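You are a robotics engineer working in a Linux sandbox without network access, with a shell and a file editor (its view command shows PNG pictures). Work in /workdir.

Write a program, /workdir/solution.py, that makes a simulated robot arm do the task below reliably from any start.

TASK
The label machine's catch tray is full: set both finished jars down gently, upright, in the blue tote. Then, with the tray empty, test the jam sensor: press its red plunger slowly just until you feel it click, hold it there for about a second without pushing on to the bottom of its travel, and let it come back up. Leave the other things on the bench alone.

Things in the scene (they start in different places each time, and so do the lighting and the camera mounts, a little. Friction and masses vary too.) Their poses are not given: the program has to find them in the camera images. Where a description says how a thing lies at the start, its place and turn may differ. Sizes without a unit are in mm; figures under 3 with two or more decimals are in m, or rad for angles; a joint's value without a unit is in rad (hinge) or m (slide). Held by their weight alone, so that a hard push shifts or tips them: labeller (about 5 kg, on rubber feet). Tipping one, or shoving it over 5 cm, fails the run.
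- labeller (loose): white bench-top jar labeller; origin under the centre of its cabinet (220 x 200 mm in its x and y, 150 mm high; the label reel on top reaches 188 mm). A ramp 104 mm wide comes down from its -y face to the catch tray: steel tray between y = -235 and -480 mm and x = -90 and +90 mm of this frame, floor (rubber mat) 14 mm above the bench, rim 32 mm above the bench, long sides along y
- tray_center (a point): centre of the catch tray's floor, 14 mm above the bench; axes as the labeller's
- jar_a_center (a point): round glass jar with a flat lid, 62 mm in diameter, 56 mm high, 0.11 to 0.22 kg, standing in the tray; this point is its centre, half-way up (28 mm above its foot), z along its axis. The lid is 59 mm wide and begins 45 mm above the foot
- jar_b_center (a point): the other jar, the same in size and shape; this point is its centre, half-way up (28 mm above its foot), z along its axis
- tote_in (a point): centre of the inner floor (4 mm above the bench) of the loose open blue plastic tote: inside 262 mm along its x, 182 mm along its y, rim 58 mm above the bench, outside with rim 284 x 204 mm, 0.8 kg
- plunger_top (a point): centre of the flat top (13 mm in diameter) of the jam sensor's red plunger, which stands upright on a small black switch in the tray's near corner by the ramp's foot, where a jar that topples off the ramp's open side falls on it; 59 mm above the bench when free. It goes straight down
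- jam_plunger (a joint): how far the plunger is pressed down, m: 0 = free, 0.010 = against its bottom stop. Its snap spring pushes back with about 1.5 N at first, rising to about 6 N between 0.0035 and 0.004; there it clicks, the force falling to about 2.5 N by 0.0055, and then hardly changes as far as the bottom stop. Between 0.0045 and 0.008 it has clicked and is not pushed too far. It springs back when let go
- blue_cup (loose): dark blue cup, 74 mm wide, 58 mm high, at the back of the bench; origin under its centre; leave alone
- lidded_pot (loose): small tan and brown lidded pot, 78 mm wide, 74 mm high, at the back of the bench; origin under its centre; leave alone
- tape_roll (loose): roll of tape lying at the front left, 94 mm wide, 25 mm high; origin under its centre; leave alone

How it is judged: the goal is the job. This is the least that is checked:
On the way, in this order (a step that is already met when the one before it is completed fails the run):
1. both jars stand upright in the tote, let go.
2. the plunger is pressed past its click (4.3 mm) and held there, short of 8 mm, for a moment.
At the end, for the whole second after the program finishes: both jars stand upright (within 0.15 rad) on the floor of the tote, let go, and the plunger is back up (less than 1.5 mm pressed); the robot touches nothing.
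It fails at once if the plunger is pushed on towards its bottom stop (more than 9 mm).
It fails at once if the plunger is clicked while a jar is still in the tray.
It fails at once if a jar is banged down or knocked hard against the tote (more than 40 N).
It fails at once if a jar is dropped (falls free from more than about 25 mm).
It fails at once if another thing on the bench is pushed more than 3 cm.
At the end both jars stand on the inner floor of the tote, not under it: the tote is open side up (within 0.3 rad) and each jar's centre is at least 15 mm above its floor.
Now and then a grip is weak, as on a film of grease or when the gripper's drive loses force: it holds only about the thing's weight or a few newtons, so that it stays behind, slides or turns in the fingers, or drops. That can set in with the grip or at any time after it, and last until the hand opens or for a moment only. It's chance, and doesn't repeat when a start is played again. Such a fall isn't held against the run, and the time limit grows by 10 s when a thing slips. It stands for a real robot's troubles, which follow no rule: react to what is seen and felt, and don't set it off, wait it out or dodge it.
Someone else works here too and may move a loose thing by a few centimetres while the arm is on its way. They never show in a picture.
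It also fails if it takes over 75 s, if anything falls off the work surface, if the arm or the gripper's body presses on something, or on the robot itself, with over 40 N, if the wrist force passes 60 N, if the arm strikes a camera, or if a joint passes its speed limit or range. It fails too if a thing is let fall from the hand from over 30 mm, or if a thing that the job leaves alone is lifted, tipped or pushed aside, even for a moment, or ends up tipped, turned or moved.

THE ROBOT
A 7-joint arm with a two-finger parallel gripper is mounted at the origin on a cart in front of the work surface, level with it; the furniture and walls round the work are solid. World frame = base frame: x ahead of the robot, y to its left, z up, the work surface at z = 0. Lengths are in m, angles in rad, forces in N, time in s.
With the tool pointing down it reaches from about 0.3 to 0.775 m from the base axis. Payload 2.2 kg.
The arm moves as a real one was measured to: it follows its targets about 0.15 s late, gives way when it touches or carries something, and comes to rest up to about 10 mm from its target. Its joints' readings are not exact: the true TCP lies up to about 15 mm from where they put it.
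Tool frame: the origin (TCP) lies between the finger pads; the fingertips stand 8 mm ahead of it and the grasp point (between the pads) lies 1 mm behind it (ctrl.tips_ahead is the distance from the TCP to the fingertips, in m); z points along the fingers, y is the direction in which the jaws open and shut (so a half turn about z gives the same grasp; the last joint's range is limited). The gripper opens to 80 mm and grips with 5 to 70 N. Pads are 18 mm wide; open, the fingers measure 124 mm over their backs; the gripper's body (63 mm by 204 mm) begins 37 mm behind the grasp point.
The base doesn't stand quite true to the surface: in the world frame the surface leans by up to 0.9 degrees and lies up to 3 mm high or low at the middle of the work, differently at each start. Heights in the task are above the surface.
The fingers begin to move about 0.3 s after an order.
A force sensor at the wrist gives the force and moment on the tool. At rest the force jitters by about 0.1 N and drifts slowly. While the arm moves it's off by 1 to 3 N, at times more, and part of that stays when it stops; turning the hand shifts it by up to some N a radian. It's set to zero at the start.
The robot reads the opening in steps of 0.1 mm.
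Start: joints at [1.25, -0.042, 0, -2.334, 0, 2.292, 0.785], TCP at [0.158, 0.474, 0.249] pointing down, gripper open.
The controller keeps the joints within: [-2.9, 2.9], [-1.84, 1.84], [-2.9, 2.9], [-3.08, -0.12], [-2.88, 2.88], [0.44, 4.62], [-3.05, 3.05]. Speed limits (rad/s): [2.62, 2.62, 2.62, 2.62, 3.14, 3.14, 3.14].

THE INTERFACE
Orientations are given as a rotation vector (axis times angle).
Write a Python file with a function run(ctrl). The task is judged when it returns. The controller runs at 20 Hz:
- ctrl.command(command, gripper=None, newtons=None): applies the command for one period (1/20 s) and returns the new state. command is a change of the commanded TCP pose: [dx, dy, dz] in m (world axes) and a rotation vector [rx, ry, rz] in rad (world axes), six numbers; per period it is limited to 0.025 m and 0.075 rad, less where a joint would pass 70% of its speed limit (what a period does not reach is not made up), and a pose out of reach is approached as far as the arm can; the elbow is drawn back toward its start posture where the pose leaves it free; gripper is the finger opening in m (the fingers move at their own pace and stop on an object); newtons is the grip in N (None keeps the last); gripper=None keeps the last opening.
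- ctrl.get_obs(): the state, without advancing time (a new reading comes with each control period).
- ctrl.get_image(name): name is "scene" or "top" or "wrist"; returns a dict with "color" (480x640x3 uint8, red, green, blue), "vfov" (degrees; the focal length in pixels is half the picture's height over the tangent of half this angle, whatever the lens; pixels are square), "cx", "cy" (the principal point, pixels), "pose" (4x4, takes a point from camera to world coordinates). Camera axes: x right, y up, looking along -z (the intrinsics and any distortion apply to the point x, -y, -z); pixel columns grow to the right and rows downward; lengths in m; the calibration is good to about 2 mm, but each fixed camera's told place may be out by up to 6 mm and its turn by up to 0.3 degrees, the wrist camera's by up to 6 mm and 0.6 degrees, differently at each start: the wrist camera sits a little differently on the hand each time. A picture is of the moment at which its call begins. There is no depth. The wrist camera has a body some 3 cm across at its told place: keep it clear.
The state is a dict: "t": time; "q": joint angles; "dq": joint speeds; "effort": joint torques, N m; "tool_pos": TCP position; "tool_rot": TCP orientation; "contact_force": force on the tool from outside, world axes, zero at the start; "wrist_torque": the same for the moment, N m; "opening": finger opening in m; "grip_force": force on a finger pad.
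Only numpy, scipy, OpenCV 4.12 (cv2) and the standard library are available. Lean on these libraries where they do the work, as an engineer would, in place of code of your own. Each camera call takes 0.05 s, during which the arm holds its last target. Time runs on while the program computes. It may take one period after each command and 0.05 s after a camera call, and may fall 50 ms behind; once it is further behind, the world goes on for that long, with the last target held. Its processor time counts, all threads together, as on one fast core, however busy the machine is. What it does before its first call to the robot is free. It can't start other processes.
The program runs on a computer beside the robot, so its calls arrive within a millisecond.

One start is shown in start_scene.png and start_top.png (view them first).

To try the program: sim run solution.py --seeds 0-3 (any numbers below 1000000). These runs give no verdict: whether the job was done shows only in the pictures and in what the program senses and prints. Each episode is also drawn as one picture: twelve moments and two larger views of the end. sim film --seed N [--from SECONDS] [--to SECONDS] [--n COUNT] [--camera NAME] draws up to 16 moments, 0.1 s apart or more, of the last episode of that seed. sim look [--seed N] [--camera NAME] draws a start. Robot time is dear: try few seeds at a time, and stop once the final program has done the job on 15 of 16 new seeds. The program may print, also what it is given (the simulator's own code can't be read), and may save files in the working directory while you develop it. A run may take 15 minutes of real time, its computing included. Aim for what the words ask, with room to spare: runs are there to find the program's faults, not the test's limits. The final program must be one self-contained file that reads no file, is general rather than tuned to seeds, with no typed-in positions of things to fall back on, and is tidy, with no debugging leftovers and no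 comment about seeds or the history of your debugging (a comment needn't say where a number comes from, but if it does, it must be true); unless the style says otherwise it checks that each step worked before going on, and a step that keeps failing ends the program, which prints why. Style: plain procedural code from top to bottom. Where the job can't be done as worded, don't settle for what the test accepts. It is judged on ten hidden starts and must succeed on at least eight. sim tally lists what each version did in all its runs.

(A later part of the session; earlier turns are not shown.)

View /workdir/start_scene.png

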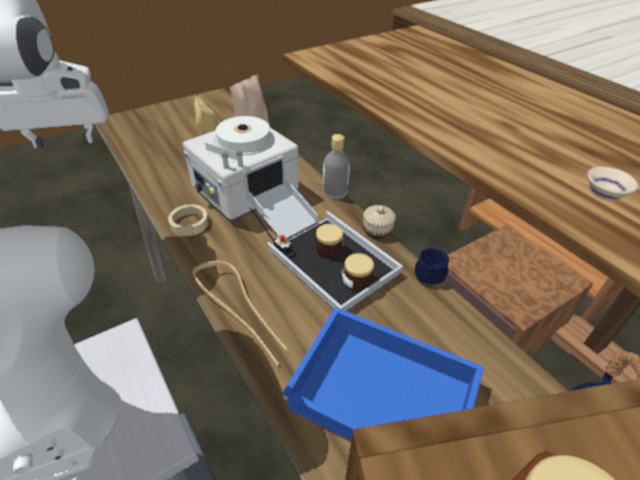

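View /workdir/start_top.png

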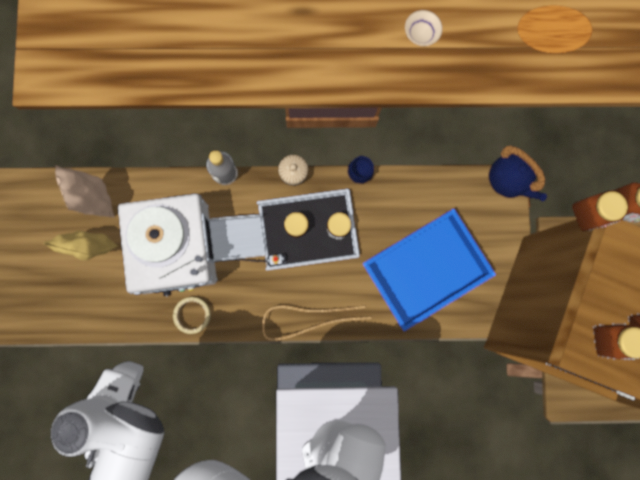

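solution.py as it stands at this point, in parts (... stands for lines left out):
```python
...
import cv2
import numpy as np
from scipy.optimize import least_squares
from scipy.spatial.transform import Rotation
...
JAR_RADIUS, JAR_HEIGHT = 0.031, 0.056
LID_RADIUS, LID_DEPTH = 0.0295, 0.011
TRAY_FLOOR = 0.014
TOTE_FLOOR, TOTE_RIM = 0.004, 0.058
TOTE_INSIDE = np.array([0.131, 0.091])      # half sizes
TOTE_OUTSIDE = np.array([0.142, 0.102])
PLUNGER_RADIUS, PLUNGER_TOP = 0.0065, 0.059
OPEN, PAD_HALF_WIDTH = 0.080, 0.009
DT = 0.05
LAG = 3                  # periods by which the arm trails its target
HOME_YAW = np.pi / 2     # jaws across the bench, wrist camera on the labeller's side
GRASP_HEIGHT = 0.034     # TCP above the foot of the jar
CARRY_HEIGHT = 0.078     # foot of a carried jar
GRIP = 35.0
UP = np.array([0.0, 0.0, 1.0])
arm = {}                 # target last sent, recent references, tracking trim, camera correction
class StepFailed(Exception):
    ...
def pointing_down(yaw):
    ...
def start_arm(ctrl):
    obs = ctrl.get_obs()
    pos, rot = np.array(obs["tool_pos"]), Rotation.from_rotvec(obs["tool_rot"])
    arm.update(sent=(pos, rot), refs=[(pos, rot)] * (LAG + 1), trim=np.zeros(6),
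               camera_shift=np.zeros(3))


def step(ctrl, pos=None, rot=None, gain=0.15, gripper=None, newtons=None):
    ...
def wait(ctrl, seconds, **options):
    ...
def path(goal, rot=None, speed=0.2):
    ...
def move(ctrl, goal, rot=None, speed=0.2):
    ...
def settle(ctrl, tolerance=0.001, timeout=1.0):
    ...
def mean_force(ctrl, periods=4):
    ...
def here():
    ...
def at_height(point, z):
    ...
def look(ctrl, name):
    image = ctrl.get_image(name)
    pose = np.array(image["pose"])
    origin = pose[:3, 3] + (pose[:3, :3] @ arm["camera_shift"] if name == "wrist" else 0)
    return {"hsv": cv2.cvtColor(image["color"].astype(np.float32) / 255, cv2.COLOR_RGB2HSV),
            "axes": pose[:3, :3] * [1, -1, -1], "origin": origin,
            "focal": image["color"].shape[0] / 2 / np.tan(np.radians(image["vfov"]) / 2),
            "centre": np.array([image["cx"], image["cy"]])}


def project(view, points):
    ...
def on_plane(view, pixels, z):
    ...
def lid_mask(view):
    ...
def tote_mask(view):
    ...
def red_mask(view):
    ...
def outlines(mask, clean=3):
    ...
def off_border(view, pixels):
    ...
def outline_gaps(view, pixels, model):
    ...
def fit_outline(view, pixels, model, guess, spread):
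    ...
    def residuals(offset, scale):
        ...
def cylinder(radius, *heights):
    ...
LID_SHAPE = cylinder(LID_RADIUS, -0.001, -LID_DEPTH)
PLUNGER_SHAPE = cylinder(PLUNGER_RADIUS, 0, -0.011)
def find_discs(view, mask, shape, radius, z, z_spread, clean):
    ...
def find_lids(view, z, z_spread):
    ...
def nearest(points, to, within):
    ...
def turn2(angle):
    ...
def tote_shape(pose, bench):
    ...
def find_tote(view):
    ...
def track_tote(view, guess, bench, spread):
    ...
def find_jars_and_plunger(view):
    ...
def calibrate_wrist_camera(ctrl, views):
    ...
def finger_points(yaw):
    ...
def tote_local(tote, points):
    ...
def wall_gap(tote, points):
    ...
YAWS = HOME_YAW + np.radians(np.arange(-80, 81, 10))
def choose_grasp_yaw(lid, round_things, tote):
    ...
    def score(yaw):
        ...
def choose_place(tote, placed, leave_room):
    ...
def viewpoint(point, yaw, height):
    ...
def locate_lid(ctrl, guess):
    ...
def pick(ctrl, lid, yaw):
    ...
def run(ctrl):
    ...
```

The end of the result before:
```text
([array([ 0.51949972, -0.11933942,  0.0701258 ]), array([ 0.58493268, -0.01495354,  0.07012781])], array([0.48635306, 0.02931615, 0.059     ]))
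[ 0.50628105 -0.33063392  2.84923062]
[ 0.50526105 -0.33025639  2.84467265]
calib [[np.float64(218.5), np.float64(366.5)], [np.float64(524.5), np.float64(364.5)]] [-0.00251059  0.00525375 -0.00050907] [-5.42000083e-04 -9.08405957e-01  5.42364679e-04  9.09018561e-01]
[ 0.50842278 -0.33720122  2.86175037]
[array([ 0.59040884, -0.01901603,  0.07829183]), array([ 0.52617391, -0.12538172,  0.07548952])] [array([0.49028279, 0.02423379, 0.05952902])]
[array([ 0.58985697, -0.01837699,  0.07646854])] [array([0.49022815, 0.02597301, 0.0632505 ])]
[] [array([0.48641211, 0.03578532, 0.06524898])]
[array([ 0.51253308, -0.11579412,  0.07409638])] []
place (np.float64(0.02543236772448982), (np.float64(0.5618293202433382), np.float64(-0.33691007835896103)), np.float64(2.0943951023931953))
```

```bash
cd /workdir; cat solution.py wrap.txt > dev.py; sim run dev.py --seeds 0-1
```

```text
seed 0: ran (46.9 s)
  peaks (forces smoothed over 0.04 s; joint_speed as a share of its limit): {'wrist_N': 6.02, 'joint_speed': 0.38}
  printed:
    [array([ 0.5195, -0.1193,  0.0701]), array([ 0.5849, -0.015 ,  0.0701])] [0.4864 0.0293 0.059 ] [ 0.5063 -0.3306  2.8492]
    calib [[np.float64(218.5), np.float64(366.5)], [np.float64(524.5), np.float64(364.5)]] [-0.0025  0.0053 -0.0005] [-0.0005 -0.9077  0.0005  0.9083]
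    lid [ 0.5196 -0.1209  0.0768] [ 0.5195 -0.1193  0.0701]
    lid [ 0.5206 -0.1205  0.0768] [ 0.5196 -0.1209  0.0768]
    grip 0.061388 34.98918414115906 [ 0.1649  0.0249 -0.1676]
    place (np.float64(0.025503584886521262), (np.float64(0.5631559607106357), np.float64(-0.33775090143409314)), np.float64(2.0943951023931953))
    tote [ 0.5065 -0.3302  2.8473] [ 0.5092 -0.3305  2.87  ] [ 0.5076 -0.3314  2.8473] [ 0.5039 -0.3383  2.8661]
    down -0.0019146435481241647 [-0.525   0.1702 -1.6466]
    lid [ 0.56   -0.34    0.0654] [ 0.5632 -0.3378  0.0667]
    lid [ 0.585  -0.0173  0.0781] [ 0.5849 -0.015   0.0701]
    lid [ 0.5856 -0.0168  0.0784] [ 0.585  -0.0173  0.0781]
    grip 0.061388 34.9934846162796 [-0.3632  0.232   1.1282]
    place (np.float64(0.028199427960428652), (np.float64(0.4619315550834246), np.float64(-0.3085316742523795)), np.float64(2.0943951023931953))
    tote [ 0.5063 -0.3307  2.8495] [ 0.5048 -0.3307  2.8481] [ 0.5069 -0.3325  2.8495] [ 0.5059 -0.3373  2.8611]
    down -0.004080953152586726 [-0.621  -0.3272 -1.458 ]
    lid [ 0.4613 -0.3125  0.0643] [ 0.4619 -0.3085  0.0682]
    plunger [0.487  0.0275 0.0672] [0.4878 0.0291 0.0666]
    plunger [0.4878 0.0291 0.0666] [0.4878 0.0304 0.067 ]
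    LOG d/run_2240155.pkl
seed 1: ran (6.6 s)
  peaks (forces smoothed over 0.04 s; joint_speed as a share of its limit): {'wrist_N': 1.29, 'joint_speed': 0.38}
  printed:
    [array([0.5522, 0.0498, 0.0701]), array([ 0.5496, -0.0804,  0.0701])] [0.4682 0.0929 0.059 ] [ 0.5197 -0.2934  2.9893]
    calib [[np.float64(195.5), np.float64(360.5)], [np.float64(500.5), np.float64(360.5)]] [ 0.0036  0.0041 -0.0001] [ 0.0001  0.0881 -0.0001 -0.0882]
    lid None [ 0.5496 -0.0804  0.0701]
    Traceback (most recent call last):
      File "/workdir/dev.py", line 461, in run
        try: _run(W())
             ~~~~^^^^^
      File "/workdir/dev.py", line 400, in run
        lid = pick(ctrl, rough, yaw)
      File "/workdir/dev.py", line 371, in pick
        lid = locate_lid(ctrl, lid)
      File "/workdir/dev.py", line 364, in locate_lid
        raise StepFailed("the jar is not in the wrist camera's sight")
    program.StepFailed: the jar is not in the wrist camera's sight
    
    LOG d/run_2239842.pkl
seed 0 drawn, picture: /workdir/pics/film_3_0.png
seed 1 drawn, picture: /workdir/pics/film_3_1.png
2 run
```

```bash
cd /workdir; cat > v.py <<'E'
import pickle,sys,numpy as np,cv2,solution as s
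def load(n): return pickle.load(open(f'd/run_{n}.pkl','rb'))
def view(e):
    class C:
        def get_image(_,n): return e[2]
    s.arm['camera_shift']=e[3]
    return s.look(C(),e[0])
def sheet(ims,cols=4,sc=.75,out='m.png'):
    ims=[cv2.resize(i,None,fx=sc,fy=sc,interpolation=cv2.INTER_AREA) for i in ims]
    while len(ims)%cols: ims.append(ims[0]*0)
    cv2.imwrite(out,np.vstack([np.hstack(ims[i:i+cols]) for i in range(0,len(ims),cols)]))
def bgr(e):
    a=np.ascontiguousarray(e[2]['color'][:,:,::-1]); cv2.putText(a,'%.2f'%e[1]['t'],(5,25),0,.8,(0,0,255),2); return a
def trace(n,t0,t1,k=1):
    for o,c,g,ref,sent in load(n)[0][::k]:
        if t0<=o['t']<=t1: print('%.2f'%o['t'],'ref',(ref*1e3).round(1),'sent',(sent*1e3).round(1),'pos',(o['tool_pos']*1e3).round(2),'F',o['contact_force'].round(2),'op %.1f gf %.1f'%(o['opening']*1e3,o['grip_force']))
np.set_printoptions(precision=4,suppress=True,linewidth=200)
E
python3 -c "
from v import *
a=load(2240155)[1]; b=load(2239842)[1]
sheet([bgr(e) for e in a[5:] if e[0]=='wrist']+[bgr(b[-1]),cv2.cvtColor(s.lid_mask(view(b[-1])),8)])
trace(2240155,39,47)"
```

View /workdir/m.png

```text
39.00 ref [487.8  30.4  76.2] sent [493.6  30.   72.7] pos [488.19  30.1   76.31] F [-0.27  0.22  0.24] op 0.4 gf 0.0
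39.05 ref [487.8  30.4  76. ] sent [493.6  30.   72.5] pos [488.19  30.11  76.11] F [-0.09  0.32  0.3 ] op 0.4 gf 0.0
39.10 ref [487.8  30.4  75.8] sent [493.6  30.   72.3] pos [488.19  30.12  75.91] F [-0.34  0.45  0.32] op 0.4 gf 0.0
39.15 ref [487.8  30.4  75.6] sent [493.6  30.   72.1] pos [488.19  30.13  75.71] F [-0.36  0.61  0.07] op 0.4 gf 0.0
39.20 ref [487.8  30.4  75.4] sent [493.6  30.   71.9] pos [488.19  30.14  75.51] F [-0.51  0.49 -0.02] op 0.4 gf 0.0
39.25 ref [487.8  30.4  75.2] sent [493.6  30.   71.7] pos [488.19  30.14  75.3 ] F [-0.48  0.49  0.19] op 0.4 gf 0.0
39.30 ref [487.8  30.4  75. ] sent [493.6  30.   71.5] pos [488.2   30.15  75.12] F [-0.71  0.34  1.25] op 0.4 gf 0.6
39.35 ref [487.8  30.4  74.8] sent [493.6  30.   71.3] pos [488.2   30.14  75.08] F [-0.9   0.26  1.41] op 0.4 gf 0.6
39.40 ref [487.8  30.4  74.6] sent [493.6  30.   71.1] pos [488.22  30.14  75.09] F [-0.84  0.16  1.44] op 0.4 gf 0.6
39.45 ref [487.8  30.4  74.4] sent [493.6  30.   70.9] pos [488.22  30.15  75.09] F [-0.95  0.2   1.41] op 0.4 gf 0.6
39.50 ref [487.8  30.4  74.2] sent [493.6  30.   70.7] pos [488.21  30.16  75.08] F [-0.92  0.31  1.47] op 0.4 gf 0.6
39.55 ref [487.8  30.4  74. ] sent [493.6  30.   70.5] pos [488.21  30.16  75.06] F [-0.68  0.24  1.29] op 0.4 gf 0.6
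39.60 ref [487.8  30.4  73.8] sent [493.6  30.   70.3] pos [488.19  30.14  74.98] F [-0.66  0.43  1.47] op 0.4 gf 0.6
39.65 ref [487.8  30.4  73.6] sent [493.6  30.   70.1] pos [488.2   30.16  74.87] F [-0.66  0.38  1.48] op 0.4 gf 0.6
39.70 ref [487.8  30.4  73.4] sent [493.6  30.   69.9] pos [488.19  30.16  74.71] F [-0.44  0.22  1.6 ] op 0.4 gf 0.6
39.75 ref [487.8  30.4  73.2] sent [493.6  30.   69.7] pos [488.2   30.16  74.54] F [-0.57  0.13  1.48] op 0.4 gf 0.6
39.80 ref [487.8  30.4  73. ] sent [493.6  30.   69.5] pos [488.19  30.18  74.33] F [-0.94  0.23  1.35] op 0.4 gf 0.7
39.85 ref [487.8  30.4  72.8] sent [493.6  30.   69.3] pos [488.19  30.18  74.15] F [-0.53  0.11  1.72] op 0.4 gf 0.7
39.90 ref [487.8  30.4  72.6] sent [493.6  30.   69.1] pos [488.19  30.18  73.96] F [-0.32  0.32  1.72] op 0.4 gf 0.7
39.95 ref [487.8  30.4  72.4] sent [493.6  30.   68.9] pos [488.19  30.18  73.78] F [-0.56  0.34  1.71] op 0.4 gf 0.7
40.00 ref [487.8  30.4  72.2] sent [493.6  30.   68.7] pos [488.2   30.18  73.62] F [-0.56  0.47  1.7 ] op 0.4 gf 0.7
40.05 ref [487.8  30.4  72. ] sent [493.6  30.   68.5] pos [488.19  30.19  73.46] F [-0.82  0.54  1.69] op 0.4 gf 0.8
40.10 ref [487.8  30.4  71.8] sent [493.6  30.   68.3] pos [488.19  30.19  73.3 ] F [-0.85  0.18  1.76] op 0.4 gf 0.8
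40.15 ref [487.8  30.4  71.6] sent [493.6  30.   68.1] pos [488.2   30.2   73.15] F [-0.78  0.31  1.62] op 0.4 gf 0.8
40.20 ref [487.8  30.4  71.4] sent [493.6  30.   67.9] pos [488.2   30.21  72.99] F [-0.53  0.34  1.98] op 0.4 gf 0.8
40.25 ref [487.8  30.4  71.2] sent [493.6  30.   67.7] pos [488.2   30.2   72.83] F [-0.77  0.17  1.92] op 0.4 gf 0.8
40.30 ref [487.8  30.4  71. ] sent [493.6  30.   67.5] pos [488.19  30.21  72.65] F [-0.79  0.43  1.85] op 0.4 gf 0.8
40.35 ref [487.8  30.4  70.8] sent [493.6  30.   67.3] pos [488.2   30.22  72.48] F [-0.58  0.07  2.05] op 0.4 gf 1.0
40.40 ref [487.8  30.4  70.6] sent [493.6  30.   67.1] pos [488.21  30.22  72.39] F [-0.89  0.23  2.72] op 0.4 gf 1.3
40.45 ref [487.8  30.4  70.4] sent [493.6  30.   66.9] pos [488.2   30.22  72.37] F [-1.11  0.23  2.72] op 0.4 gf 1.3
40.50 ref [487.8  30.4  70.2] sent [493.6  30.   66.7] pos [488.19  30.22  72.35] F [-0.99  0.19  2.8 ] op 0.4 gf 1.3
40.55 ref [487.8  30.4  70. ] sent [493.6  30.   66.5] pos [488.2   30.21  72.34] F [-0.89  0.14  2.89] op 0.4 gf 1.3
40.60 ref [487.8  30.4  69.8] sent [493.6  30.   66.3] pos [488.21  30.21  72.32] F [-1.1   0.38  3.15] op 0.4 gf 1.4
40.65 ref [487.8  30.4  69.6] sent [493.6  30.   66.1] pos [488.2   30.22  72.28] F [-1.13  0.12  3.43] op 0.4 gf 1.5
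40.70 ref [487.8  30.4  69.4] sent [493.6  30.   65.9] pos [488.2   30.22  72.24] F [-1.14  0.04  3.55] op 0.4 gf 1.6
40.75 ref [487.8  30.4  69.2] sent [493.6  30.   65.7] pos [488.2   30.21  72.2 ] F [-1.26  0.05  3.83] op 0.4 gf 1.7
40.80 ref [487.8  30.4  69. ] sent [493.6  30.   65.5] pos [488.2   30.22  72.16] F [-1.36  0.1   3.91] op 0.4 gf 1.8
40.85 ref [487.8  30.4  68.8] sent [493.6  30.   65.3] pos [488.21  30.21  72.14] F [-1.48  0.29  4.02] op 0.4 gf 1.9
40.90 ref [487.8  30.4  68.6] sent [493.6  30.   65.1] pos [488.2   30.21  72.09] F [-1.35  0.16  4.35] op 0.4 gf 2.0
40.95 ref [487.8  30.4  68.4] sent [493.6  30.   64.9] pos [488.21  30.21  72.05] F [-1.71  0.11  4.35] op 0.4 gf 2.1
41.00 ref [487.8  30.4  68.2] sent [493.6  30.   64.7] pos [488.19  30.21  71.99] F [-1.71  0.26  4.52] op 0.4 gf 2.2
41.05 ref [487.8  30.4  68. ] sent [493.6  30.   64.5] pos [488.19  30.22  71.95] F [-1.63  0.09  4.79] op 0.4 gf 2.3
41.10 ref [487.8  30.4  67.8] sent [493.6  30.   64.3] pos [488.19  30.23  71.91] F [-1.86  0.15  5.07] op 0.4 gf 2.3
41.15 ref [487.8  30.4  67.6] sent [493.6  30.   64.1] pos [488.2   30.21  71.86] F [-1.89  0.29  5.31] op 0.4 gf 2.4
41.20 ref [487.8  30.4  67.4] sent [493.6  30.   63.9] pos [488.2   30.22  71.81] F [-1.84  0.26  5.28] op 0.4 gf 2.5
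41.25 ref [487.8  30.4  67.2] sent [493.6  30.   63.7] pos [488.2   30.21  71.75] F [-1.83  0.18  5.26] op 0.4 gf 2.6
41.30 ref [487.8  30.4  67. ] sent [493.6  30.   63.5] pos [488.2   30.22  71.69] F [-1.76  0.24  5.46] op 0.4 gf 2.6
41.35 ref [487.8  30.4  66.8] sent [493.6  30.   63.3] pos [488.18  30.21  71.61] F [-1.86  0.08  5.51] op 0.4 gf 2.7
41.40 ref [487.8  30.4  66.6] sent [493.6  30.   63.1] pos [488.19  30.21  71.55] F [-1.9  -0.01  5.79] op 0.4 gf 2.8
41.45 ref [487.8  30.4  66.4] sent [493.6  30.   62.9] pos [488.19  30.22  71.45] F [-1.78 -0.03  5.87] op 0.4 gf 2.8
41.50 ref [487.8  30.4  66.2] sent [493.6  30.   62.7] pos [488.19  30.21  71.37] F [-2.04  0.2   5.84] op 0.4 gf 2.8
41.55 ref [487.8  30.4  66. ] sent [493.6  30.   62.5] pos [488.18  30.22  71.25] F [-2.05  0.17  6.06] op 0.4 gf 2.9
41.60 ref [487.8  30.4  65.8] sent [493.6  30.   62.3] pos [488.18  30.22  71.13] F [-1.82  0.19  5.92] op 0.4 gf 2.9
41.65 ref [487.8  30.4  65.6] sent [493.6  30.   62.1] pos [488.18  30.22  70.96] F [-2.    0.06  5.74] op 0.4 gf 2.8
41.70 ref [487.8  30.4  65.4] sent [493.6  30.   61.9] pos [488.18  30.21  70.78] F [-1.62  0.11  5.66] op 0.4 gf 2.7
41.75 ref [487.8  30.4  65.2] sent [493.6  30.   61.7] pos [488.19  30.23  70.52] F [-1.46  0.44  5.3 ] op 0.4 gf 2.5
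41.80 ref [487.8  30.4  65. ] sent [493.6  30.   61.5] pos [488.18  30.24  70.17] F [-1.32  0.02  4.92] op 0.4 gf 2.2
41.85 ref [487.8  30.4  65. ] sent [493.6  30.   61.5] pos [488.18  30.23  69.66] F [-1.46  0.11  3.47] op 0.4 gf 1.7
41.90 ref [487.8  30.4  65. ] sent [493.6  30.   61.5] pos [488.18  30.25  68.97] F [-0.59 -0.25  3.44] op 0.4 gf 1.4
41.95 ref [487.8  30.4  65. ] sent [493.6  30.   61.5] pos [488.19  30.26  68.2 ] F [-0.75 -0.29  3.13] op 0.4 gf 1.5
42.00 ref [487.8  30.4  65. ] sent [493.6  30.   61.5] pos [488.24  30.27  67.57] F [-0.65  0.05  3.12] op 0.4 gf 1.6
42.05 ref [487.8  30.4  65. ] sent [493.6  30.   61.5] pos [488.25  30.27  67.13] F [-0.79  0.13  3.06] op 0.4 gf 1.6
42.10 ref [487.8  30.4  65. ] sent [493.6  30.   61.5] pos [488.24  30.27  66.91] F [-1.26  0.06  3.28] op 0.4 gf 1.6
42.15 ref [487.8  30.4  65. ] sent [493.6  30.   61.5] pos [488.25  30.27  66.87] F [-1.28  0.12  3.31] op 0.4 gf 1.5
42.20 ref [487.8  30.4  65. ] sent [493.6  30.   61.5] pos [488.25  30.27  66.88] F [-1.31  0.22  3.11] op 0.4 gf 1.5
42.25 ref [487.8  30.4  65. ] sent [493.6  30.   61.5] pos [488.25  30.28  66.87] F [-1.13  0.02  3.16] op 0.4 gf 1.5
42.30 ref [487.8  30.4  65. ] sent [493.6  30.   61.5] pos [488.25  30.28  66.88] F [-1.22 -0.03  3.19] op 0.4 gf 1.6
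42.35 ref [487.8  30.4  65. ] sent [493.6  30.   61.5] pos [488.25  30.28  66.88] F [-1.21 -0.02  3.23] op 0.4 gf 1.6
42.40 ref [487.8  30.4  65. ] sent [493.6  30.   61.5] pos [488.26  30.26  66.87] F [-1.27  0.09  3.32] op 0.4 gf 1.6
42.45 ref [487.8  30.4  65. ] sent [493.6  30.   61.5] pos [488.26  30.27  66.88] F [-1.19 -0.06  3.24] op 0.4 gf 1.6
42.50 ref [487.8  30.4  65. ] sent [493.6  30.   61.5] pos [488.25  30.28  66.88] F [-1.32 -0.01  3.16] op 0.4 gf 1.6
42.55 ref [487.8  30.4  65. ] sent [493.6  30.   61.5] pos [488.25  30.27  66.88] F [-1.3   0.06  3.38] op 0.4 gf 1.6
42.60 ref [487.8  30.4  65. ] sent [493.6  30.   61.5] pos [488.25  30.28  66.87] F [-1.33 -0.11  3.28] op 0.4 gf 1.6
42.65 ref [487.8  30.4  65. ] sent [493.6  30.   61.5] pos [488.26  30.27  66.88] F [-1.31 -0.12  3.29] op 0.4 gf 1.6
42.70 ref [487.8  30.4  65. ] sent [493.6  30.   61.5] pos [488.26  30.28  66.88] F [-1.21  0.02  3.36] op 0.4 gf 1.6
42.75 ref [487.8  30.4  65. ] sent [493.6  30.   61.5] pos [488.25  30.28  66.87] F [-1.46  0.11  3.17] op 0.4 gf 1.6
42.80 ref [487.8  30.4  65. ] sent [493.6  30.   61.5] pos [488.26  30.26  66.88] F [-1.26 -0.03  3.35] op 0.4 gf 1.6
42.85 ref [487.8  30.4  65. ] sent [493.6  30.   61.5] pos [488.24  30.28  66.86] F [-1.26 -0.05  3.33] op 0.4 gf 1.6
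42.90 ref [487.8  30.4  65. ] sent [493.6  30.   61.5] pos [488.26  30.28  66.87] F [-1.27  0.12  3.29] op 0.4 gf 1.6
42.95 ref [487.8  30.4  65. ] sent [493.6  30.   61.5] pos [488.26  30.27  66.88] F [-1.2   0.08  3.56] op 0.4 gf 1.6
43.00 ref [487.8  30.4  65. ] sent [493.6  30.   61.5] pos [488.25  30.28  66.87] F [-1.25 -0.06  3.36] op 0.4 gf 1.6
43.10 ref [487.8  30.4  65.4] sent [493.6  30.   61.9] pos [488.25  30.28  66.87] F [-1.19 -0.15  3.31] op 0.4 gf 1.6
43.15 ref [487.8  30.4  65.8] sent [493.6  30.   62.3] pos [488.27  30.28  66.89] F [-1.32  0.08  3.36] op 0.4 gf 1.6
43.20 ref [487.8  30.4  66.2] sent [493.6  30.   62.7] pos [488.28  30.28  66.89] F [-1.55  0.13  3.17] op 0.4 gf 1.6
43.25 ref [487.8  30.4  66.6] sent [493.6  30.   63.1] pos [488.28  30.28  66.89] F [-1.58 -0.05  3.2 ] op 0.4 gf 1.6
43.30 ref [487.8  30.4  67. ] sent [493.6  30.   63.5] pos [488.3   30.28  66.9 ] F [-1.66 -0.12  3.31] op 0.4 gf 1.5
43.35 ref [487.8  30.4  67.4] sent [493.6  30.   63.9] pos [488.3   30.27  66.9 ] F [-1.85  0.04  3.15] op 0.4 gf 1.5
43.40 ref [487.8  30.4  67.8] sent [493.6  30.   64.3] pos [488.31  30.29  66.9 ] F [-1.79 -0.16  3.14] op 0.4 gf 1.5
43.45 ref [487.8  30.4  68.2] sent [493.6  30.   64.7] pos [488.34  30.27  66.92] F [-1.81  0.15  2.77] op 0.4 gf 1.3
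43.50 ref [487.8  30.4  68.6] sent [493.6  30.   65.1] pos [488.43  30.29  66.97] F [-1.56  0.09  2.62] op 0.4 gf 1.2
43.55 ref [487.8  30.4  69. ] sent [493.6  30.   65.5] pos [488.54  30.31  67.03] F [-1.75  0.12  2.43] op 0.4 gf 1.2
43.60 ref [487.8  30.4  69.4] sent [493.6  30.   65.9] pos [488.73  30.31  67.15] F [-1.74  0.02  2.46] op 0.4 gf 1.2
43.65 ref [487.8  30.4  69.8] sent [493.6  30.   66.3] pos [488.92  30.32  67.26] F [-1.69  0.1   2.54] op 0.4 gf 1.2
43.70 ref [487.8  30.4  70.2] sent [493.6  30.   66.7] pos [489.11  30.35  67.36] F [-1.68  0.07  2.7 ] op 0.4 gf 1.2
43.75 ref [487.8  30.4  70.6] sent [493.6  30.   67.1] pos [489.32  30.35  67.48] F [-2.01  0.1   2.57] op 0.4 gf 1.2
43.80 ref [487.8  30.4  71. ] sent [493.6  30.   67.5] pos [489.52  30.36  67.6 ] F [-1.83  0.17  2.84] op 0.4 gf 1.2
43.85 ref [487.8  30.4  71.4] sent [493.6  30.   67.9] pos [489.69  30.39  67.69] F [-1.76  0.11  2.5 ] op 0.4 gf 1.2
43.90 ref [487.8  30.4  71.8] sent [493.6  30.   68.3] pos [489.86  30.39  67.8 ] F [-1.82  0.18  2.58] op 0.4 gf 1.2
43.95 ref [487.8  30.4  72.2] sent [493.6  30.   68.7] pos [490.05  30.41  67.9 ] F [-1.75  0.1   2.5 ] op 0.4 gf 1.1
44.00 ref [487.8  30.4  72.6] sent [493.6  30.   69.1] pos [490.23  30.42  68.01] F [-1.71 -0.11  2.48] op 0.4 gf 1.1
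44.05 ref [487.8  30.4  73. ] sent [493.6  30.   69.5] pos [490.41  30.42  68.11] F [-1.66 -0.31  2.48] op 0.4 gf 1.1
44.10 ref [487.8  30.4  73.4] sent [493.6  30.   69.9] pos [490.6   30.45  68.22] F [-1.54 -0.05  2.5 ] op 0.4 gf 1.1
44.15 ref [487.8  30.4  73.8] sent [493.6  30.   70.3] pos [490.78  30.46  68.33] F [-1.45  0.11  2.4 ] op 0.4 gf 1.1
44.20 ref [487.8  30.4  74.2] sent [493.6  30.   70.7] pos [490.97  30.47  68.43] F [-1.52  0.13  2.47] op 0.4 gf 1.1
44.25 ref [487.8  30.4  74.6] sent [493.6  30.   71.1] pos [491.15  30.47  68.54] F [-1.34  0.07  2.25] op 0.4 gf 1.1
44.30 ref [487.8  30.4  75. ] sent [493.6  30.   71.5] pos [491.35  30.5   68.65] F [-1.68  0.03  2.09] op 0.4 gf 1.1
44.35 ref [487.8  30.4  75.4] sent [493.6  30.   71.9] pos [491.53  30.5   68.75] F [-1.94  0.05  1.9 ] op 0.4 gf 1.1
44.40 ref [487.8  30.4  75.8] sent [493.6  30.   72.3] pos [491.72  30.53  68.87] F [-1.75  0.13  2.03] op 0.4 gf 1.1
44.45 ref [487.8  30.4  76.2] sent [493.6  30.   72.7] pos [491.91  30.51  68.98] F [-1.84  0.54  1.99] op 0.4 gf 1.1
44.50 ref [487.8  30.4  76.6] sent [493.6  30.   73.1] pos [492.11  30.54  69.1 ] F [-1.4   0.18  2.08] op 0.4 gf 1.0
44.55 ref [487.8  30.4  77. ] sent [493.6  30.   73.5] pos [492.29  30.55  69.24] F [-1.48 -0.06  1.98] op 0.4 gf 1.0
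44.60 ref [487.8  30.4  77.4] sent [493.6  30.   73.9] pos [492.46  30.55  69.46] F [-1.42 -0.07  2.17] op 0.4 gf 1.1
44.65 ref [487.8  30.4  77.8] sent [493.6  30.   74.3] pos [492.61  30.56  69.75] F [-1.58 -0.46  2.49] op 0.4 gf 1.2
44.70 ref [487.8  30.4  78.2] sent [493.6  30.   74.7] pos [492.84  30.58  70.19] F [-2.28  0.08  3.03] op 0.4 gf 1.6
44.75 ref [487.8  30.4  78.6] sent [493.6  30.   75.1] pos [493.19  30.61  70.84] F [-3.25  0.01  3.82] op 0.4 gf 2.2
44.80 ref [487.8  30.4  79. ] sent [493.6  30.   75.5] pos [493.65  30.64  71.72] F [-3.16  0.03  4.7 ] op 0.4 gf 2.4
44.85 ref [487.8  30.4  79.4] sent [493.6  30.   75.9] pos [494.12  30.69  72.63] F [-1.29  0.61  2.14] op 0.4 gf 0.9
44.90 ref [487.8  30.4  79.8] sent [493.6  30.   76.3] pos [494.35  30.7   73.04] F [-1.1   0.27  2.19] op 0.4 gf 0.8
44.95 ref [487.8  30.4  80.2] sent [493.6  30.   76.7] pos [494.37  30.7   73.09] F [-0.82  0.2   1.49] op 0.4 gf 0.8
45.00 ref [487.8  30.4  80.6] sent [493.6  30.   77.1] pos [494.39  30.7   73.1 ] F [-0.8   0.22  1.7 ] op 0.4 gf 0.8
45.05 ref [487.8  30.4  81. ] sent [493.6  30.   77.5] pos [494.37  30.68  73.1 ] F [-1.05  0.05  1.69] op 0.4 gf 0.8
45.10 ref [487.8  30.4  81.4] sent [493.6  30.   77.9] pos [494.39  30.69  73.13] F [-1.22  0.2   1.62] op 0.4 gf 0.8
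45.15 ref [487.8  30.4  81.8] sent [493.6  30.   78.3] pos [494.44  30.68  73.21] F [-1.54 -0.    1.51] op 0.4 gf 0.8
45.20 ref [487.8  30.4  82.2] sent [493.6  30.   78.7] pos [494.53  30.7   73.39] F [-1.17 -0.2   1.66] op 0.4 gf 0.8
45.25 ref [487.8  30.4  82.6] sent [493.6  30.   79.1] pos [494.67  30.71  73.67] F [-1.17  0.25  1.54] op 0.4 gf 0.7
45.30 ref [487.8  30.4  83. ] sent [493.6  30.   79.5] pos [494.87  30.71  74.05] F [-1.49  0.26  1.17] op 0.4 gf 0.7
45.35 ref [487.8  30.4  83.4] sent [493.6  30.   79.9] pos [495.07  30.72  74.43] F [-0.97 -0.07  1.47] op 0.4 gf 0.7
45.40 ref [487.8  30.4  83.8] sent [493.6  30.   80.3] pos [495.3   30.72  74.85] F [-1.05  0.14  1.43] op 0.4 gf 0.6
45.45 ref [487.8  30.4  84.2] sent [493.6  30.   80.7] pos [495.49  30.73  75.23] F [-1.19 -0.17  0.95] op 0.4 gf 0.6
45.50 ref [487.8  30.4  84.6] sent [493.6  30.   81.1] pos [495.66  30.72  75.55] F [-0.56 -0.18  0.1 ] op 0.4 gf 0.0
45.55 ref [487.8  30.4  85. ] sent [493.6  30.   81.5] pos [495.72  30.74  75.68] F [-0.55 -0.02 -0.07] op 0.4 gf 0.0
```

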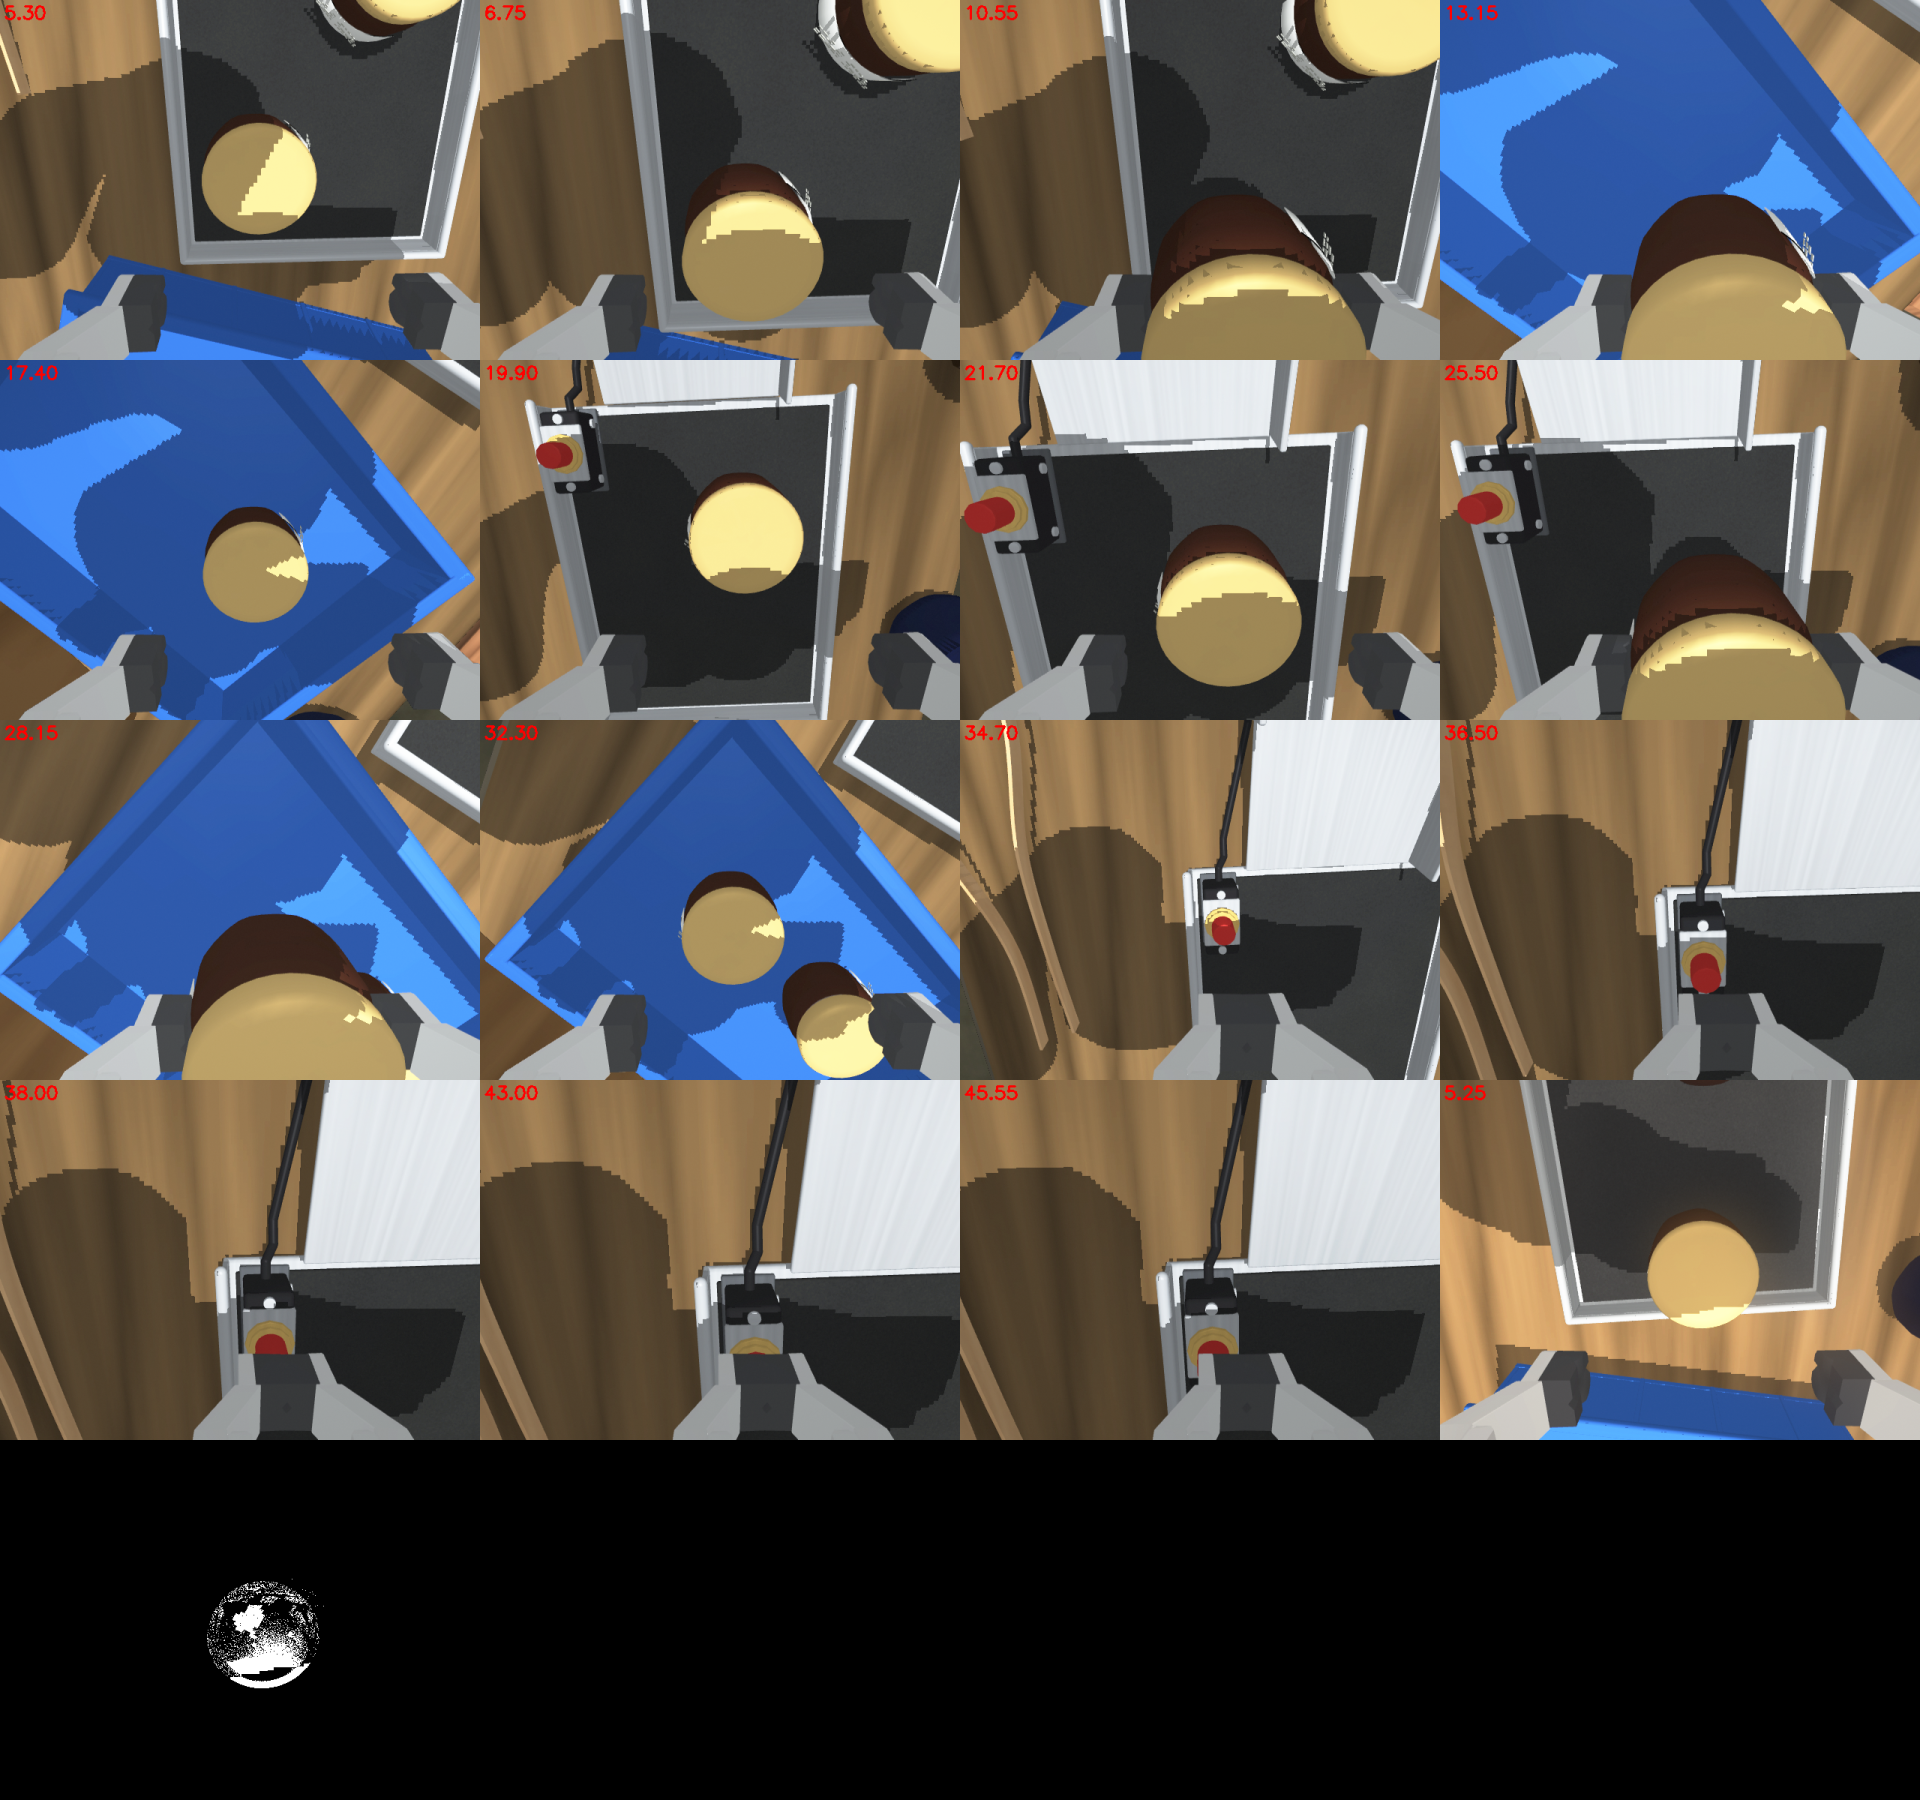

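```bash
cd /workdir; python3 -c "
from v import *
a=load(2240155)[1]; b=load(2239842)[1]
es=[e for e in b if e[0]=='wrist'][1:]+[e for e in a if e[0]=='wrist'][3:7]
o=[]
for e in es:
    c=cv2.GaussianBlur(e[2]['color'].astype(np.float32)/255,(5,5),0); h=cv2.cvtColor(c,cv2.COLOR_RGB2HSV)
    m=cv2.applyColorMap(np.clip((h[...,0]-26)*16,0,255).astype(np.uint8),cv2.COLORMAP_JET); m[h[...,1]<.25]=0
    w=(h[...,1]>.3)&(h[...,0]>20)&(h[...,0]<70); print(np.percentile(h[w][:,0],[10,50,90]))
    o+=[bgr(e),m]
sheet(o)
e=b[-1]; h=view(e)['hsv']; print(h[340,350],h[300,100],h[300,580],h[460,350])"
```

View /workdir/m.png

```text
[31.4021 32.0621 36.2431]
[29.2494 31.7942 33.3358]
[28.7097 31.7945 33.1781]
[31.3658 32.1371 37.9561]
[33.168  33.8419 41.158 ]
[33.2995 34.0083 41.176 ]
[33.3964 34.2894 44.3058]
[33.42   34.3679 47.6245]
[30.303   0.5156  0.7529] [32.973   0.4912  0.8863] [31.2245  0.4975  0.7725] [218.9189   0.7208   0.6039]
```

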